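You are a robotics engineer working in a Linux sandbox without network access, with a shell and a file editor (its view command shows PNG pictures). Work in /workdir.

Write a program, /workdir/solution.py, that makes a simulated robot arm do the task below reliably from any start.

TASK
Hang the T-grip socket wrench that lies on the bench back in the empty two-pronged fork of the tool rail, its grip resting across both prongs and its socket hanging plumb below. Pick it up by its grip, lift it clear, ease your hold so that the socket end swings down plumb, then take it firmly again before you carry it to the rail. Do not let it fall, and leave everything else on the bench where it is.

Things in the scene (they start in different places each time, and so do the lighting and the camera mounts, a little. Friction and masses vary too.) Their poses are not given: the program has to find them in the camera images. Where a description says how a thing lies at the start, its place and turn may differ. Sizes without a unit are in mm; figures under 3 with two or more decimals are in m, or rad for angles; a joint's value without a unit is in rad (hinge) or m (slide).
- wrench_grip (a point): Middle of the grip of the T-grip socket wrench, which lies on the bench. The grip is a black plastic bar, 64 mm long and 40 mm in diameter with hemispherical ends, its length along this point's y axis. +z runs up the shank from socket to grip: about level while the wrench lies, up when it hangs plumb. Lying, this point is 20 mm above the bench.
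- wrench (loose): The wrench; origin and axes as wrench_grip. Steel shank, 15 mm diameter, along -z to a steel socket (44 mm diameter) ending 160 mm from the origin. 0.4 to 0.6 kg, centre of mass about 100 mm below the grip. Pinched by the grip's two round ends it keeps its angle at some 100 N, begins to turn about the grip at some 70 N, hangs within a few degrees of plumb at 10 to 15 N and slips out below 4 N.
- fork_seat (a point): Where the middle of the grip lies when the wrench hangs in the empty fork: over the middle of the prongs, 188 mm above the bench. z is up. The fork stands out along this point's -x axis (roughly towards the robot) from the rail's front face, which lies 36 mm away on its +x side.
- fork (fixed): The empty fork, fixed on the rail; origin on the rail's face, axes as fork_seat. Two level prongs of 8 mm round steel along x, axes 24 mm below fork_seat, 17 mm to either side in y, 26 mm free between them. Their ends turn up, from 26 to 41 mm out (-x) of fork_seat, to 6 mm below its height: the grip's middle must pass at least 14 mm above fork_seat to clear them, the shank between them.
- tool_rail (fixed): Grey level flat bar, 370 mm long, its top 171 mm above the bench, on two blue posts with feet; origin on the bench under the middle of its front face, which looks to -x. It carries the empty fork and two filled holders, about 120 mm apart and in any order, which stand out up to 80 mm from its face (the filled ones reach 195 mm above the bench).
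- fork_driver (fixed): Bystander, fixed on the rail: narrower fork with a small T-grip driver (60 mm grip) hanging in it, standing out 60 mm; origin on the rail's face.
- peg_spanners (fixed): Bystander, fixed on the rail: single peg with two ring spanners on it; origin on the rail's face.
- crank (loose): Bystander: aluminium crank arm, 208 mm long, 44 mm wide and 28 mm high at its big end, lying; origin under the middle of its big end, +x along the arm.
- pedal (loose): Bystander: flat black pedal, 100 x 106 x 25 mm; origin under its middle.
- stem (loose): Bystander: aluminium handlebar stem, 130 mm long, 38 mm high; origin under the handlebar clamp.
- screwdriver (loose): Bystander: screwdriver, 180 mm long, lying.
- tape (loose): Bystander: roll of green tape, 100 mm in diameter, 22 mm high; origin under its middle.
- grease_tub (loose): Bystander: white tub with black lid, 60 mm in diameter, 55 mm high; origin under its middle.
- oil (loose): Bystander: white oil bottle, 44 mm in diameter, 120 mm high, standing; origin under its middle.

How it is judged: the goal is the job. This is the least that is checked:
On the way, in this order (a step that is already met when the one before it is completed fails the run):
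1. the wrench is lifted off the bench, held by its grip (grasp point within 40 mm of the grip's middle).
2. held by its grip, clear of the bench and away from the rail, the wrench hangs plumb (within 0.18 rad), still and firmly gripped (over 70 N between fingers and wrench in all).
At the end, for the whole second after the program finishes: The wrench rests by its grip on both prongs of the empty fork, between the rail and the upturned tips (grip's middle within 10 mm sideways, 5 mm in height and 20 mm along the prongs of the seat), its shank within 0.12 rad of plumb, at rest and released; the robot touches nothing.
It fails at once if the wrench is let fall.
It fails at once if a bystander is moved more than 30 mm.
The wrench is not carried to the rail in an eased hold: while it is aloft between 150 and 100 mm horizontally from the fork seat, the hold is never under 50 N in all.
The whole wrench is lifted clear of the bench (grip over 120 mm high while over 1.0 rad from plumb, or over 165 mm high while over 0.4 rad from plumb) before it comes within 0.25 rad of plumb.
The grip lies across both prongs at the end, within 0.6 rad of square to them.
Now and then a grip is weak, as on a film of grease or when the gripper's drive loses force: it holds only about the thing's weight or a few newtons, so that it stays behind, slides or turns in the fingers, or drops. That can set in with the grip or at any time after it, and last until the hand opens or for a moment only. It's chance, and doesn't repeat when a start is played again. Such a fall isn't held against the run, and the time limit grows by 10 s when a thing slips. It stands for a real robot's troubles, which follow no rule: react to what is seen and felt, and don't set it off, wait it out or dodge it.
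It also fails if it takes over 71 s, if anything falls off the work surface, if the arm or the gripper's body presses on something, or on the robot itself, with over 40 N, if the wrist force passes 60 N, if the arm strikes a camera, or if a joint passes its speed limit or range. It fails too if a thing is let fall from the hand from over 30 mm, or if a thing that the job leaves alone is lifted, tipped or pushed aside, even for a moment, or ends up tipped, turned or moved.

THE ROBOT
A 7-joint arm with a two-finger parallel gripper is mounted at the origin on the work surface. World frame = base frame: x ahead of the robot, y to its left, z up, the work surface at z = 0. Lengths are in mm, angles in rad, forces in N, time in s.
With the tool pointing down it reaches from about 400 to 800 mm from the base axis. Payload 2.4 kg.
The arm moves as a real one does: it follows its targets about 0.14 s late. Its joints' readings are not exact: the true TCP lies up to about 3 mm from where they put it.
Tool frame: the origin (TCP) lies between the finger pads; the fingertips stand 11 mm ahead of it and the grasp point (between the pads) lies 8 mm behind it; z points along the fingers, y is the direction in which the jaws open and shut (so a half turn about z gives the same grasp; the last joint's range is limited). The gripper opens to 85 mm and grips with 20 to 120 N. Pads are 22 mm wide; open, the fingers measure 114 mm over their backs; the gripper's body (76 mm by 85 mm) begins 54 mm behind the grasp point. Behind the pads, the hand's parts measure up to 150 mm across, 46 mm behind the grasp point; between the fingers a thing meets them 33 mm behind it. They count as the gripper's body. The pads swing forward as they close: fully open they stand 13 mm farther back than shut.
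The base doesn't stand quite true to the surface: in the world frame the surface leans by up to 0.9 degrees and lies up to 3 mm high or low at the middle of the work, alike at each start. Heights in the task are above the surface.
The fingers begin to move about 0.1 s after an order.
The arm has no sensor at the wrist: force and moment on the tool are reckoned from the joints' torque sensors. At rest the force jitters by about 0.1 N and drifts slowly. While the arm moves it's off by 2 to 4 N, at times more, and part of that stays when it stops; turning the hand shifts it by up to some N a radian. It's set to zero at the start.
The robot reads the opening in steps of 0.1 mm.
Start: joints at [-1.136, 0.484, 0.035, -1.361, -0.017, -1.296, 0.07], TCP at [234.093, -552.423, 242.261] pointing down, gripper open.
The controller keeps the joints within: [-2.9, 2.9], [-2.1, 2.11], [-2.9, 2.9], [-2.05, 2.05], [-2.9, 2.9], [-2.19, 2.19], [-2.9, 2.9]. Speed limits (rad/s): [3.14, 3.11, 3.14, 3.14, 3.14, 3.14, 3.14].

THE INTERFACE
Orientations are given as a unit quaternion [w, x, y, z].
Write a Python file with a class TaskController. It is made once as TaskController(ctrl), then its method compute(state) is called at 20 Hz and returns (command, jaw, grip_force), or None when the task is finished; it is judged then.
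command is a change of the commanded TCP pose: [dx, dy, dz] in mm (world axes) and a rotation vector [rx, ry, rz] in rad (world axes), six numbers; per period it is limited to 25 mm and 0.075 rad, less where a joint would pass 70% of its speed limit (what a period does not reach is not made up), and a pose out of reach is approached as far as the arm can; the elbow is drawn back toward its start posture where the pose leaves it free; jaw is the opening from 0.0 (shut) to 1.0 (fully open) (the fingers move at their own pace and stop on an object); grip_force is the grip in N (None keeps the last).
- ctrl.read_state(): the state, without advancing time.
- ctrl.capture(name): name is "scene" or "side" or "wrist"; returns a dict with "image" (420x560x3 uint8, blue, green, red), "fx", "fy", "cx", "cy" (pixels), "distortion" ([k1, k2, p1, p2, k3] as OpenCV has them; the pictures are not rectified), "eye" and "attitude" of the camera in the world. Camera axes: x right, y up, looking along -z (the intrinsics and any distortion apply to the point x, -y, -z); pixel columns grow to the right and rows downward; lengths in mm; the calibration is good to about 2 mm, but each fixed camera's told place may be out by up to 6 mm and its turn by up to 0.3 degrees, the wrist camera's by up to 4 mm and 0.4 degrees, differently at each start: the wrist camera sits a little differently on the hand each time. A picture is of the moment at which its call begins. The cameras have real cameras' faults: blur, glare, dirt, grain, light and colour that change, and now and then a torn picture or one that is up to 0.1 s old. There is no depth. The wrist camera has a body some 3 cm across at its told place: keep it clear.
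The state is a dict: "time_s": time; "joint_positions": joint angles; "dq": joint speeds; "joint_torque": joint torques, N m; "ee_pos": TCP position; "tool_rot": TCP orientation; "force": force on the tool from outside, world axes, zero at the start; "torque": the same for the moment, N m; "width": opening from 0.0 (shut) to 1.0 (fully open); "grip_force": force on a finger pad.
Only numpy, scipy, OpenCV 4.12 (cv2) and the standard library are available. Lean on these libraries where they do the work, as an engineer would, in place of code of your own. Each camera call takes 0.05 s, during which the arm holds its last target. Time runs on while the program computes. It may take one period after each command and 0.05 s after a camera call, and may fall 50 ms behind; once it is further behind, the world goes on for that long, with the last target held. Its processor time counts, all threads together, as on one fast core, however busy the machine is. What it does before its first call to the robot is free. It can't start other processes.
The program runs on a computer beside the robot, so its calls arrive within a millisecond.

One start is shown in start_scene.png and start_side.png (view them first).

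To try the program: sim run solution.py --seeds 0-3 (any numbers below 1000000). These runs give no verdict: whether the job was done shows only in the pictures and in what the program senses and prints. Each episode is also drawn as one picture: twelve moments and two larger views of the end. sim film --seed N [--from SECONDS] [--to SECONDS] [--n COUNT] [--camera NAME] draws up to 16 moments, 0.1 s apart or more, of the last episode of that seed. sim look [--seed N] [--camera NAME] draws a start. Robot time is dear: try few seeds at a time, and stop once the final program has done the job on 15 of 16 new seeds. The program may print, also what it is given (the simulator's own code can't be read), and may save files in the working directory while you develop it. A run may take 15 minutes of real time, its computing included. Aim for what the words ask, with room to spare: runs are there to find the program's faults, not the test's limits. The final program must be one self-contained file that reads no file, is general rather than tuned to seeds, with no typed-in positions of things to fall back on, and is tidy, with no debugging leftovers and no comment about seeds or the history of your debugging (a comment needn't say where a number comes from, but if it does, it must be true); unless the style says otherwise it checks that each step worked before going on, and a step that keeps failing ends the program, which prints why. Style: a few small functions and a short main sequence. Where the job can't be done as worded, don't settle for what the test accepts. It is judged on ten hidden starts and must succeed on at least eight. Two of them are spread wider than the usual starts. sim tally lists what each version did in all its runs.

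View /workdir/start_scene.png

View /workdir/start_side.png

```bash
cd /workdir; ls -la; sim --help; nproc; python3 -c "import scipy,numpy,cv2;print(scipy.__version__,numpy.__version__,cv2.__version__)"
```

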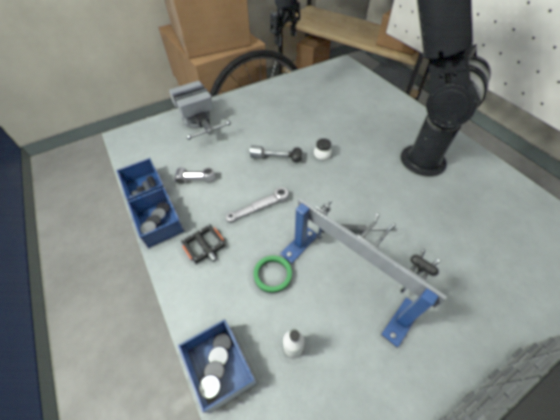

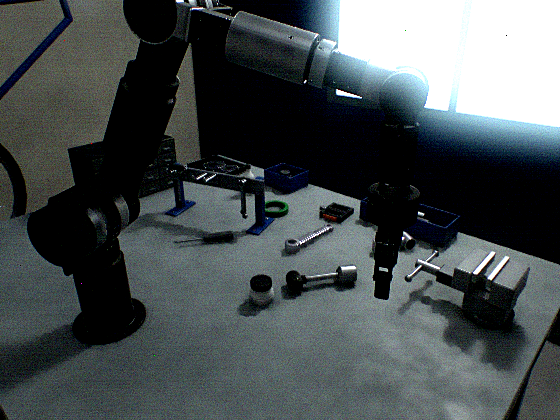

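```text
total 648
drwxr-xr-x  3 agent agent   4096 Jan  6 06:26 .
drwxr-xr-x 23 root  root    4096 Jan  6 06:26 ..
drwxr-xr-x  2 agent agent   4096 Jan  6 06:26 pics
-rw-r--r--  1 agent agent 263545 Jan  1  1970 start_scene.png
-rw-r--r--  1 agent agent 381539 Jan  1  1970 start_side.png
usage: sim [-h] {run,look,film,tally} ...

positional arguments:
  {run,look,film,tally}

options:
  -h, --help            show this help message and exit
4
1.16.1 2.3.5 4.12.0
```

```bash
cd /workdir; sim run -h; sim look -h; sim film -h; ls pics; for s in 1 2 3 4 5 6; do sim look --seed $s; done; sim look --seed 1 --camera wrist; ls pics
```

```text
usage: sim run [-h] [--seeds SEEDS] [--film] program

positional arguments:
  program

options:
  -h, --help     show this help message and exit
  --seeds SEEDS
  --film
usage: sim look [-h] [--seed SEED] [--camera CAMERA]

options:
  -h, --help       show this help message and exit
  --seed SEED
  --camera CAMERA
usage: sim film [-h] [--seed SEED] [--from START] [--to STOP] [--n N]
                [--camera CAMERA]

options:
  -h, --help       show this help message and exit
  --seed SEED
  --from START
  --to STOP
  --n N
  --camera CAMERA
picture: /workdir/pics/look_1.png
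picture: /workdir/pics/look_2.png
picture: /workdir/pics/look_3.png
picture: /workdir/pics/look_4.png
picture: /workdir/pics/look_5.png
picture: /workdir/pics/look_6.png
picture: /workdir/pics/look_7.png
look_1.png
look_2.png
look_3.png
look_4.png
look_5.png
look_6.png
look_7.png
```

```bash
cd /workdir; python3 -c "
import cv2,numpy as np
I=[cv2.imread(f'pics/look_{i}.png') for i in range(1,8)]
print([i.shape for i in I])
"
```

View /workdir/pics/look_1.png

View /workdir/pics/look_7.png

```text
[(420, 560, 3), (420, 560, 3), (420, 560, 3), (420, 560, 3), (420, 560, 3), (420, 560, 3), (420, 560, 3)]
```

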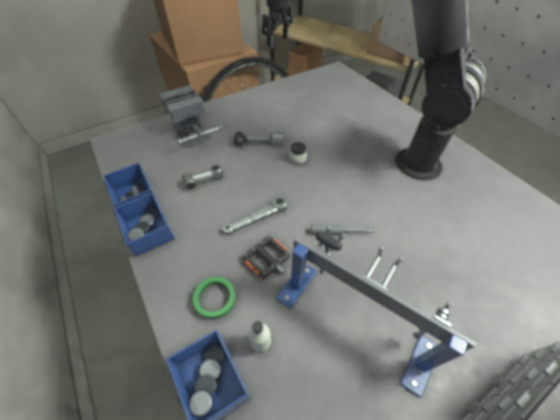

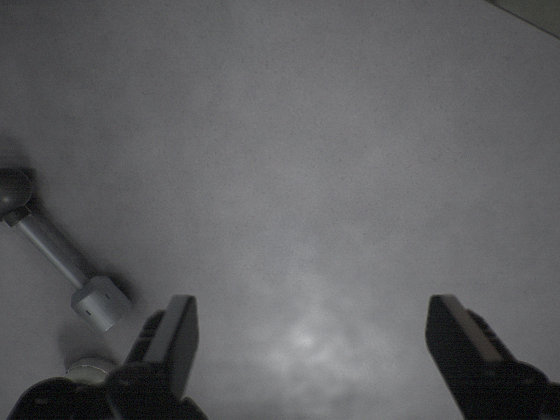

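```bash
cd /workdir; mkdir -p dev data; for s in 7 8 9 10; do sim look --seed $s; done; python3 -c "
import cv2,numpy as np
I=[cv2.imread(f'pics/look_{i}.png') for i in [2,3,4,5,6,8,9,10,11]]
cv2.imwrite('dev/m.png',np.vstack([np.hstack(I[i:i+3]) for i in (0,3,6)]))
"
cat > dev/p0.py <<'E'
import numpy as np, pickle, time
class TaskController:
    def __init__(s,ctrl):
        s.c=ctrl
        print(ctrl.read_state())
        d={}
        for n in ('scene','side','wrist'):
            d[n]=ctrl.capture(n); print(n,{k:v for k,v in d[n].items() if k!='image'})
        pickle.dump(d,open('/workdir/data/p0.pkl','wb'))
        print(dir(ctrl))
    def compute(s,st): return None
E
sim run dev/p0.py --seeds 0; ls data
```

View /workdir/dev/m.png

```text
picture: /workdir/pics/look_8.png
picture: /workdir/pics/look_9.png
picture: /workdir/pics/look_10.png
picture: /workdir/pics/look_11.png
seed 0: ran (1.45 s)
  peaks (forces smoothed over 0.04 s; joint_speed as a share of its limit): {'wrist_N': 0.02, 'joint_speed': 0.0}
  printed:
    {'time_s': 0.0, 'joint_positions': array([-1.13629756,  0.48550869,  0.03538099, -1.36105092, -0.01701063,
           -1.29652613,  0.07011274]), 'dq': array([-0.00178072, -0.00060908, -0.00118139,  0.00019089,  0.00059966,
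            0.00270395,  0.00016146]), 'joint_torque': array([-1.47069334e-01, -3.47360367e+01, -1.53146870e+00,  1.67010529e+01,
           -6.18110948e-01,  2.45269595e-02,  1.27558210e-02]), 'ee_pos': array([ 234.13648881, -552.34826414,  241.62869662]), 'tool_rot': array([-3.55243305e-04,  8.33745476e-01, -5.52148639e-01, -4.86175371e-04]), 'force': array([0., 0., 0.]), 'torque': array([-0.00364884, -0.00236021, -0.00548844]), 'grip_force': 0.0, 'width': 0.9993208430913348}
    scene {'fx': 291.75, 'fy': 291.75, 'cx': 282.0, 'cy': 217.0, 'distortion': array([-0.0317,  0.    ,  0.    ,  0.    ,  0.    ]), 'eye': array([801.02702761, 408.5858812 , 721.05933917]), 'attitude': array([0.23756173, 0.08629434, 0.30451164, 0.91836288])}
    side {'fx': 428.39124999999996, 'fy': 428.39124999999996, 'cx': 276.79625000000004, 'cy': 189.97875, 'distortion': array([0., 0., 0., 0., 0.]), 'eye': array([-291.77554748, -854.54807297,  624.07794205]), 'attitude': array([ 0.76413392,  0.51491172, -0.21754846, -0.32192849])}
    wrist {'fx': 405.74625, 'fy': 405.79875, 'cx': 280.305, 'cy': 209.92, 'distortion': array([ 6.880e-03, -5.563e-02, -2.800e-04,  6.000e-05,  3.767e-02]), 'eye': array([ 280.46349147, -625.92474947,  373.75164484]), 'attitude': array([-0.19625223,  0.03391737, -0.16379613,  0.96618088])}
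    ['MotionError', '__class__', '__delattr__', '__dict__', '__dir__', '__doc__', '__eq__', '__format__', '__ge__', '__getattribute__', '__getstate__', '__gt__', '__hash__', '__init__', '__init_subclass__', '__le__', '__lt__', '__module__', '__ne__', '__new__', '__reduce__', '__reduce_ex__', '__repr__', '__setattr__', '__sizeof__', '__str__', '__subclasshook__', '__weakref__', 'capture', 'read_state']
1 run
p0.pkl
```

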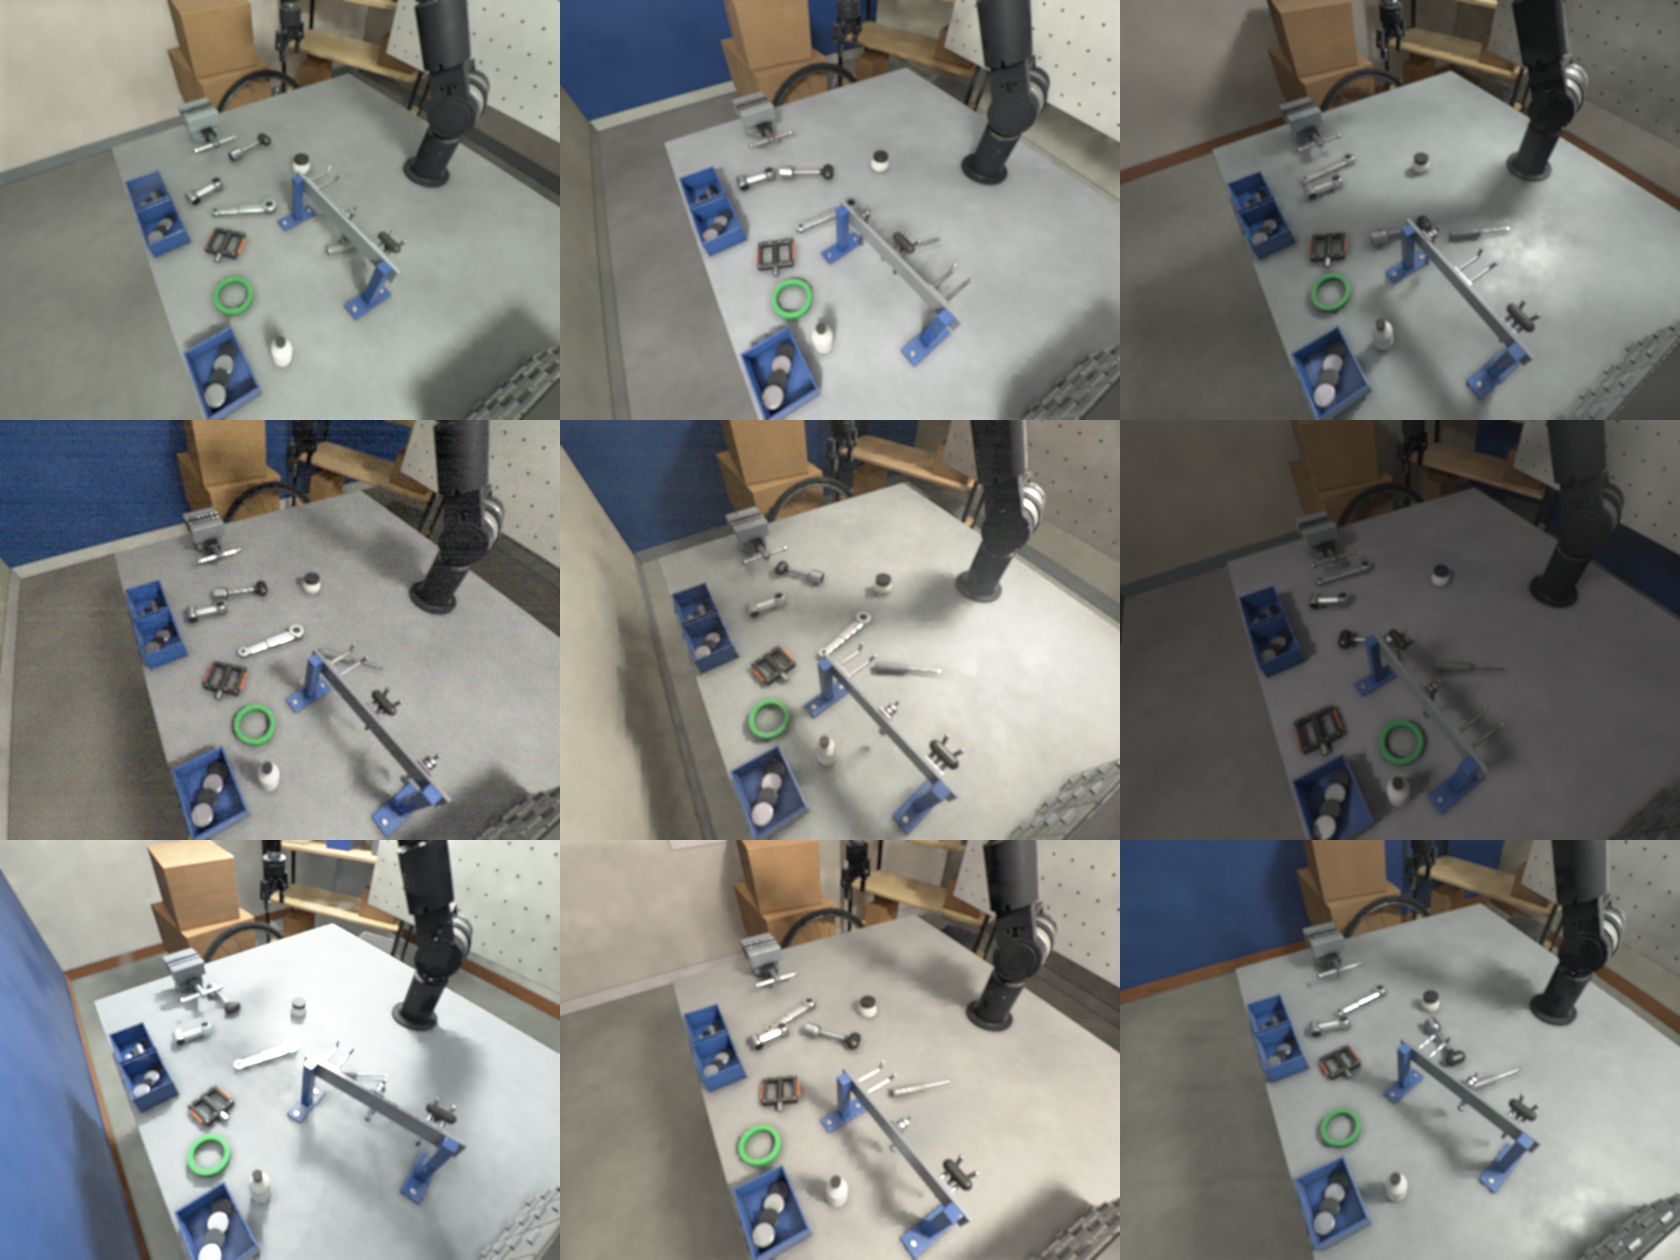

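```bash
cd /workdir; cat > dev/g.py <<'E'
import pickle,numpy as np
from scipy.spatial.transform import Rotation as R
d=pickle.load(open('data/p0.pkl','rb'))
q=lambda a:R.from_quat(a,scalar_first=True)
def bp(c,u,v,z):
    r=q(c['attitude']).apply([(u-c['cx'])/c['fx'],-(v-c['cy'])/c['fy'],-1]);return (c['eye']+r*(z-c['eye'][2])/r[2]).round()
c=d['scene']
for p in [(297,154),(240,138),(264,140),(267,171),(307,225),(262,168),(222,150),(227,219),(232,168),(293,200),(335,215)]: print('grip',bp(c,*p,20))
for a,b in [((300,205),(443,297)),((296,243),(474,347)),((298,168),(398,272)),((285,202),(400,320)),((290,222),(410,358)),((316,232),(447,378)),((308,218),(463,302))]: print('rail',bp(c,*a,171),bp(c,*b,171))
for p in [(322,152),(190,120),(150,200),(215,365),(104,134),(350,56)]: print(p,bp(c,*p,20))
T=q([-3.55243305e-04,8.33745476e-01,-5.52148639e-01,-4.86175371e-04]);w=d['wrist']
print(T.inv().apply(w['eye']-[234.136,-552.348,241.629]),(T.inv()*q(w['attitude'])).as_matrix())
E
python3 dev/g.py
```

```text
grip [ 350. -267.   20.]
grip [ 492. -446.   20.]
grip [ 418. -392.   20.]
grip [ 484. -241.   20.]
grip [485.  15.  20.]
grip [ 493. -262.   20.]
grip [ 577. -414.   20.]
grip [ 683. -118.   20.]
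grip [ 583. -311.   20.]
grip [472. -88.  20.]
grip [391.  25.  20.]
rail [536.  41. 171.] [410. 376. 171.]
rail [600. 130. 171.] [434. 469. 171.]
rail [474. -72. 171.] [451. 292. 171.]
rail [564.  15. 171.] [516. 369. 171.]
rail [583.  74. 171.] [547. 427. 171.]
rail [545. 126. 171.] [515. 480. 171.]
rail [540.  84. 171.] [384. 403. 171.]
(322, 152) [ 264. -233.   20.]
(190, 120) [ 620. -642.   20.]
(150, 200) [ 864. -301.   20.]
(215, 365) [859. 235.  20.]
(104, 134) [ 933. -709.   20.]
(350, 56) [-281. -784.   20.]
[  85.66327549  -13.94687995 -132.22501873] [[ 8.33329828e-05  9.44437742e-01  3.28690349e-01]
 [ 9.99999144e-01  3.50399545e-04 -1.26034570e-03]
 [-1.30549099e-03  3.28690173e-01 -9.44436904e-01]]
```

```bash
cd /workdir; cat > dev/base.py <<'E'
import numpy as np, pickle, time, cv2
from scipy.spatial.transform import Rotation as R
def quat(a): return R.from_quat(a,scalar_first=True)
def down(yaw,tilt=0.): return R.from_euler('z',yaw)*R.from_euler('y',-tilt)*R.from_euler('x',np.pi)
class Base:
    def __init__(s,ctrl):
        s.c=ctrl; s.st=ctrl.read_state(); s.p=s.st['ee_pos'].copy(); s.r=quat(s.st['tool_rot']); s.jaw=1.; s.f=120; s.log=[]; s.shots=[]; s.g=s.main()
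    def compute(s,st):
        s.st=st; s.log.append(dict(st,p=s.p.copy(),jaw=s.jaw,f=s.f))
        try: c=next(s.g)
        except StopIteration:
            pickle.dump((s.shots,s.log),open('/workdir/data/%s_%d.pkl'%(s.name,time.time()*10),'wb')); return None
        return c,s.jaw,s.f
    def step(s,p,r):
        c=np.r_[p-s.p,(r*s.r.inv()).as_rotvec()]; s.p=np.array(p,float); s.r=r; return c
    def wait(s,t):
        for _ in range(round(t*20)): yield np.zeros(6)
    def move(s,p,r=None,v=300,w=0.9):
        p0,r0=s.p.copy(),s.r; r=r0 if r is None else r; rv=(r*r0.inv()).as_rotvec(); p=np.array(p,float)
        n=int(np.ceil(20*max(1.5*np.linalg.norm(p-p0)/v,1.5*np.linalg.norm(rv)/w,0.4)))
        for i in range(1,n+1):
            a=i/n;a=a*a*(3-2*a); yield s.step(p0+a*(p-p0),R.from_rotvec(a*rv)*r0)
    def shot(s,n='wrist'):
        st=s.c.read_state(); c=s.c.capture(n); c['st']=st; c['name']=n; s.shots.append(c)
        if n=='wrist': print('shot',round(st['time_s'],2),(st['ee_pos']-s.p).round(1),(quat(st['tool_rot'])*s.r.inv()).as_rotvec().round(3),st['joint_positions'].round(2))
        return c
E
cat dev/base.py > dev/p1.py; cat >> dev/p1.py <<'E'
class TaskController(Base):
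    name='sv'
    def main(s):
        s.shot('scene'); s.shot('side'); s.shot()
        for p,yaw in [((480,-300,400),-0.3),((500,-20,400),0),((460,220,400),0.2)]:
            yield from s.move(p,down(yaw,0.33),v=400); yield from s.wait(0.4); s.shot()
        s.shot('scene'); s.shot('side')
E
sim run dev/p1.py --seeds 0-5; ls data
```

```text
seed 0: ran (6.5 s)
  peaks (forces smoothed over 0.04 s; joint_speed as a share of its limit): {'wrist_N': 1.09, 'joint_speed': 0.18}
  printed:
    shot 0.1 [-0. -0.  0.] [-0.  0. -0.] [-1.14  0.49  0.04 -1.36 -0.02 -1.3   0.07]
    shot 2.1 [-0.4 -0.4  0.9] [-0.001 -0.001 -0.001] [-0.71  0.11  0.19 -1.49  0.05 -1.22 -0.23]
    shot 3.65 [-0.6 -0.6  0.3] [ 0.    -0.    -0.001] [-0.23 -0.06  0.26 -1.68  0.01 -1.19  0.03]
    shot 5.05 [ 0.1 -0.7  0.7] [ 0.    -0.002 -0.001] [ 0.22 -0.05  0.36 -1.68 -0.11 -1.2   0.41]
seed 1: ran (6.5 s)
  peaks (forces smoothed over 0.04 s; joint_speed as a share of its limit): {'wrist_N': 1.09, 'joint_speed': 0.18}
  printed:
    shot 0.1 [ 0. -0.  0.] [-0. -0. -0.] [-1.14  0.49  0.04 -1.36 -0.02 -1.3   0.07]
    shot 2.1 [-0.4 -0.4  0.9] [-0.001 -0.001 -0.001] [-0.71  0.11  0.19 -1.49  0.05 -1.22 -0.23]
    shot 3.65 [-0.6 -0.6  0.3] [ 0.    -0.    -0.001] [-0.23 -0.06  0.26 -1.68  0.01 -1.19  0.03]
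    shot 5.05 [ 0.1 -0.7  0.7] [ 0.    -0.002 -0.001] [ 0.22 -0.05  0.36 -1.68 -0.11 -1.2   0.41]
seed 2: ran (6.5 s)
  peaks (forces smoothed over 0.04 s; joint_speed as a share of its limit): {'wrist_N': 1.09, 'joint_speed': 0.18}
  printed:
    shot 0.1 [-0. -0.  0.] [-0. -0. -0.] [-1.14  0.49  0.04 -1.36 -0.02 -1.3   0.07]
    shot 2.1 [-0.4 -0.4  0.9] [-0.001 -0.001 -0.001] [-0.71  0.11  0.19 -1.49  0.05 -1.22 -0.23]
    shot 3.65 [-0.6 -0.6  0.3] [ 0.    -0.    -0.001] [-0.23 -0.06  0.26 -1.68  0.01 -1.19  0.03]
    shot 5.05 [ 0.1 -0.7  0.7] [ 0.    -0.002 -0.001] [ 0.22 -0.05  0.36 -1.68 -0.11 -1.2   0.41]
seed 3: ran (6.5 s)
  peaks (forces smoothed over 0.04 s; joint_speed as a share of its limit): {'wrist_N': 1.09, 'joint_speed': 0.18}
  printed:
    shot 0.1 [-0. -0.  0.] [-0.  0.  0.] [-1.14  0.49  0.04 -1.36 -0.02 -1.3   0.07]
    shot 2.1 [-0.4 -0.4  0.9] [-0.001 -0.001 -0.001] [-0.71  0.11  0.19 -1.49  0.05 -1.22 -0.23]
    shot 3.65 [-0.6 -0.6  0.3] [ 0.    -0.    -0.001] [-0.23 -0.06  0.26 -1.68  0.01 -1.19  0.03]
    shot 5.05 [ 0.1 -0.7  0.7] [ 0.    -0.002 -0.001] [ 0.22 -0.05  0.36 -1.68 -0.11 -1.2   0.41]
seed 4: ran (6.5 s)
  peaks (forces smoothed over 0.04 s; joint_speed as a share of its limit): {'wrist_N': 1.09, 'joint_speed': 0.18}
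  printed:
    shot 0.1 [-0. -0.  0.] [-0. -0. -0.] [-1.14  0.49  0.04 -1.36 -0.02 -1.3   0.07]
    shot 2.1 [-0.4 -0.4  0.9] [-0.001 -0.001 -0.001] [-0.71  0.11  0.19 -1.49  0.05 -1.22 -0.23]
    shot 3.65 [-0.6 -0.6  0.3] [ 0.    -0.    -0.001] [-0.23 -0.06  0.26 -1.68  0.01 -1.19  0.03]
    shot 5.05 [ 0.1 -0.7  0.7] [ 0.    -0.002 -0.001] [ 0.22 -0.05  0.36 -1.68 -0.11 -1.2   0.41]
seed 5: ran (6.5 s)
  peaks (forces smoothed over 0.04 s; joint_speed as a share of its limit): {'wrist_N': 1.09, 'joint_speed': 0.18}
  printed:
    shot 0.1 [ 0. -0.  0.] [-0. -0. -0.] [-1.14  0.49  0.04 -1.36 -0.02 -1.3   0.07]
    shot 2.1 [-0.4 -0.4  0.9] [-0.001 -0.002 -0.001] [-0.71  0.11  0.19 -1.49  0.05 -1.22 -0.23]
    shot 3.65 [-0.5 -0.6  0.3] [ 0.    -0.    -0.001] [-0.23 -0.06  0.26 -1.68  0.01 -1.19  0.03]
    shot 5.05 [ 0.1 -0.7  0.7] [ 0.    -0.002 -0.001] [ 0.22 -0.05  0.36 -1.68 -0.11 -1.2   0.41]
seed 0 drawn, picture: /workdir/pics/film_7_0.png
seed 1 drawn, picture: /workdir/pics/film_7_1.png
seed 2 drawn, picture: /workdir/pics/film_7_2.png
seed 3 drawn, picture: /workdir/pics/film_7_3.png
seed 4 drawn, picture: /workdir/pics/film_7_4.png
seed 5 drawn, picture: /workdir/pics/film_7_5.png
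6 run
p0.pkl
sv_17992170168.pkl
sv_17992170186.pkl
sv_17992170190.pkl
sv_17992170364.pkl
sv_17992170387.pkl
```

```bash
cd /workdir; sed -i 's/time.time()\*10/time.time()*1e6/' dev/base.py; python3 -c "
import cv2,numpy as np,pickle,glob
rows=[]
for f in sorted(glob.glob('data/sv*')):
    sh,_=pickle.load(open(f,'rb')); rows.append(np.hstack([s['image'] for s in sh[3:6]]))
cv2.imwrite('dev/m.png',np.vstack(rows[:3]));cv2.imwrite('dev/m2.png',np.vstack(rows[3:]))
"
```

View /workdir/dev/m.png

View /workdir/dev/m2.png

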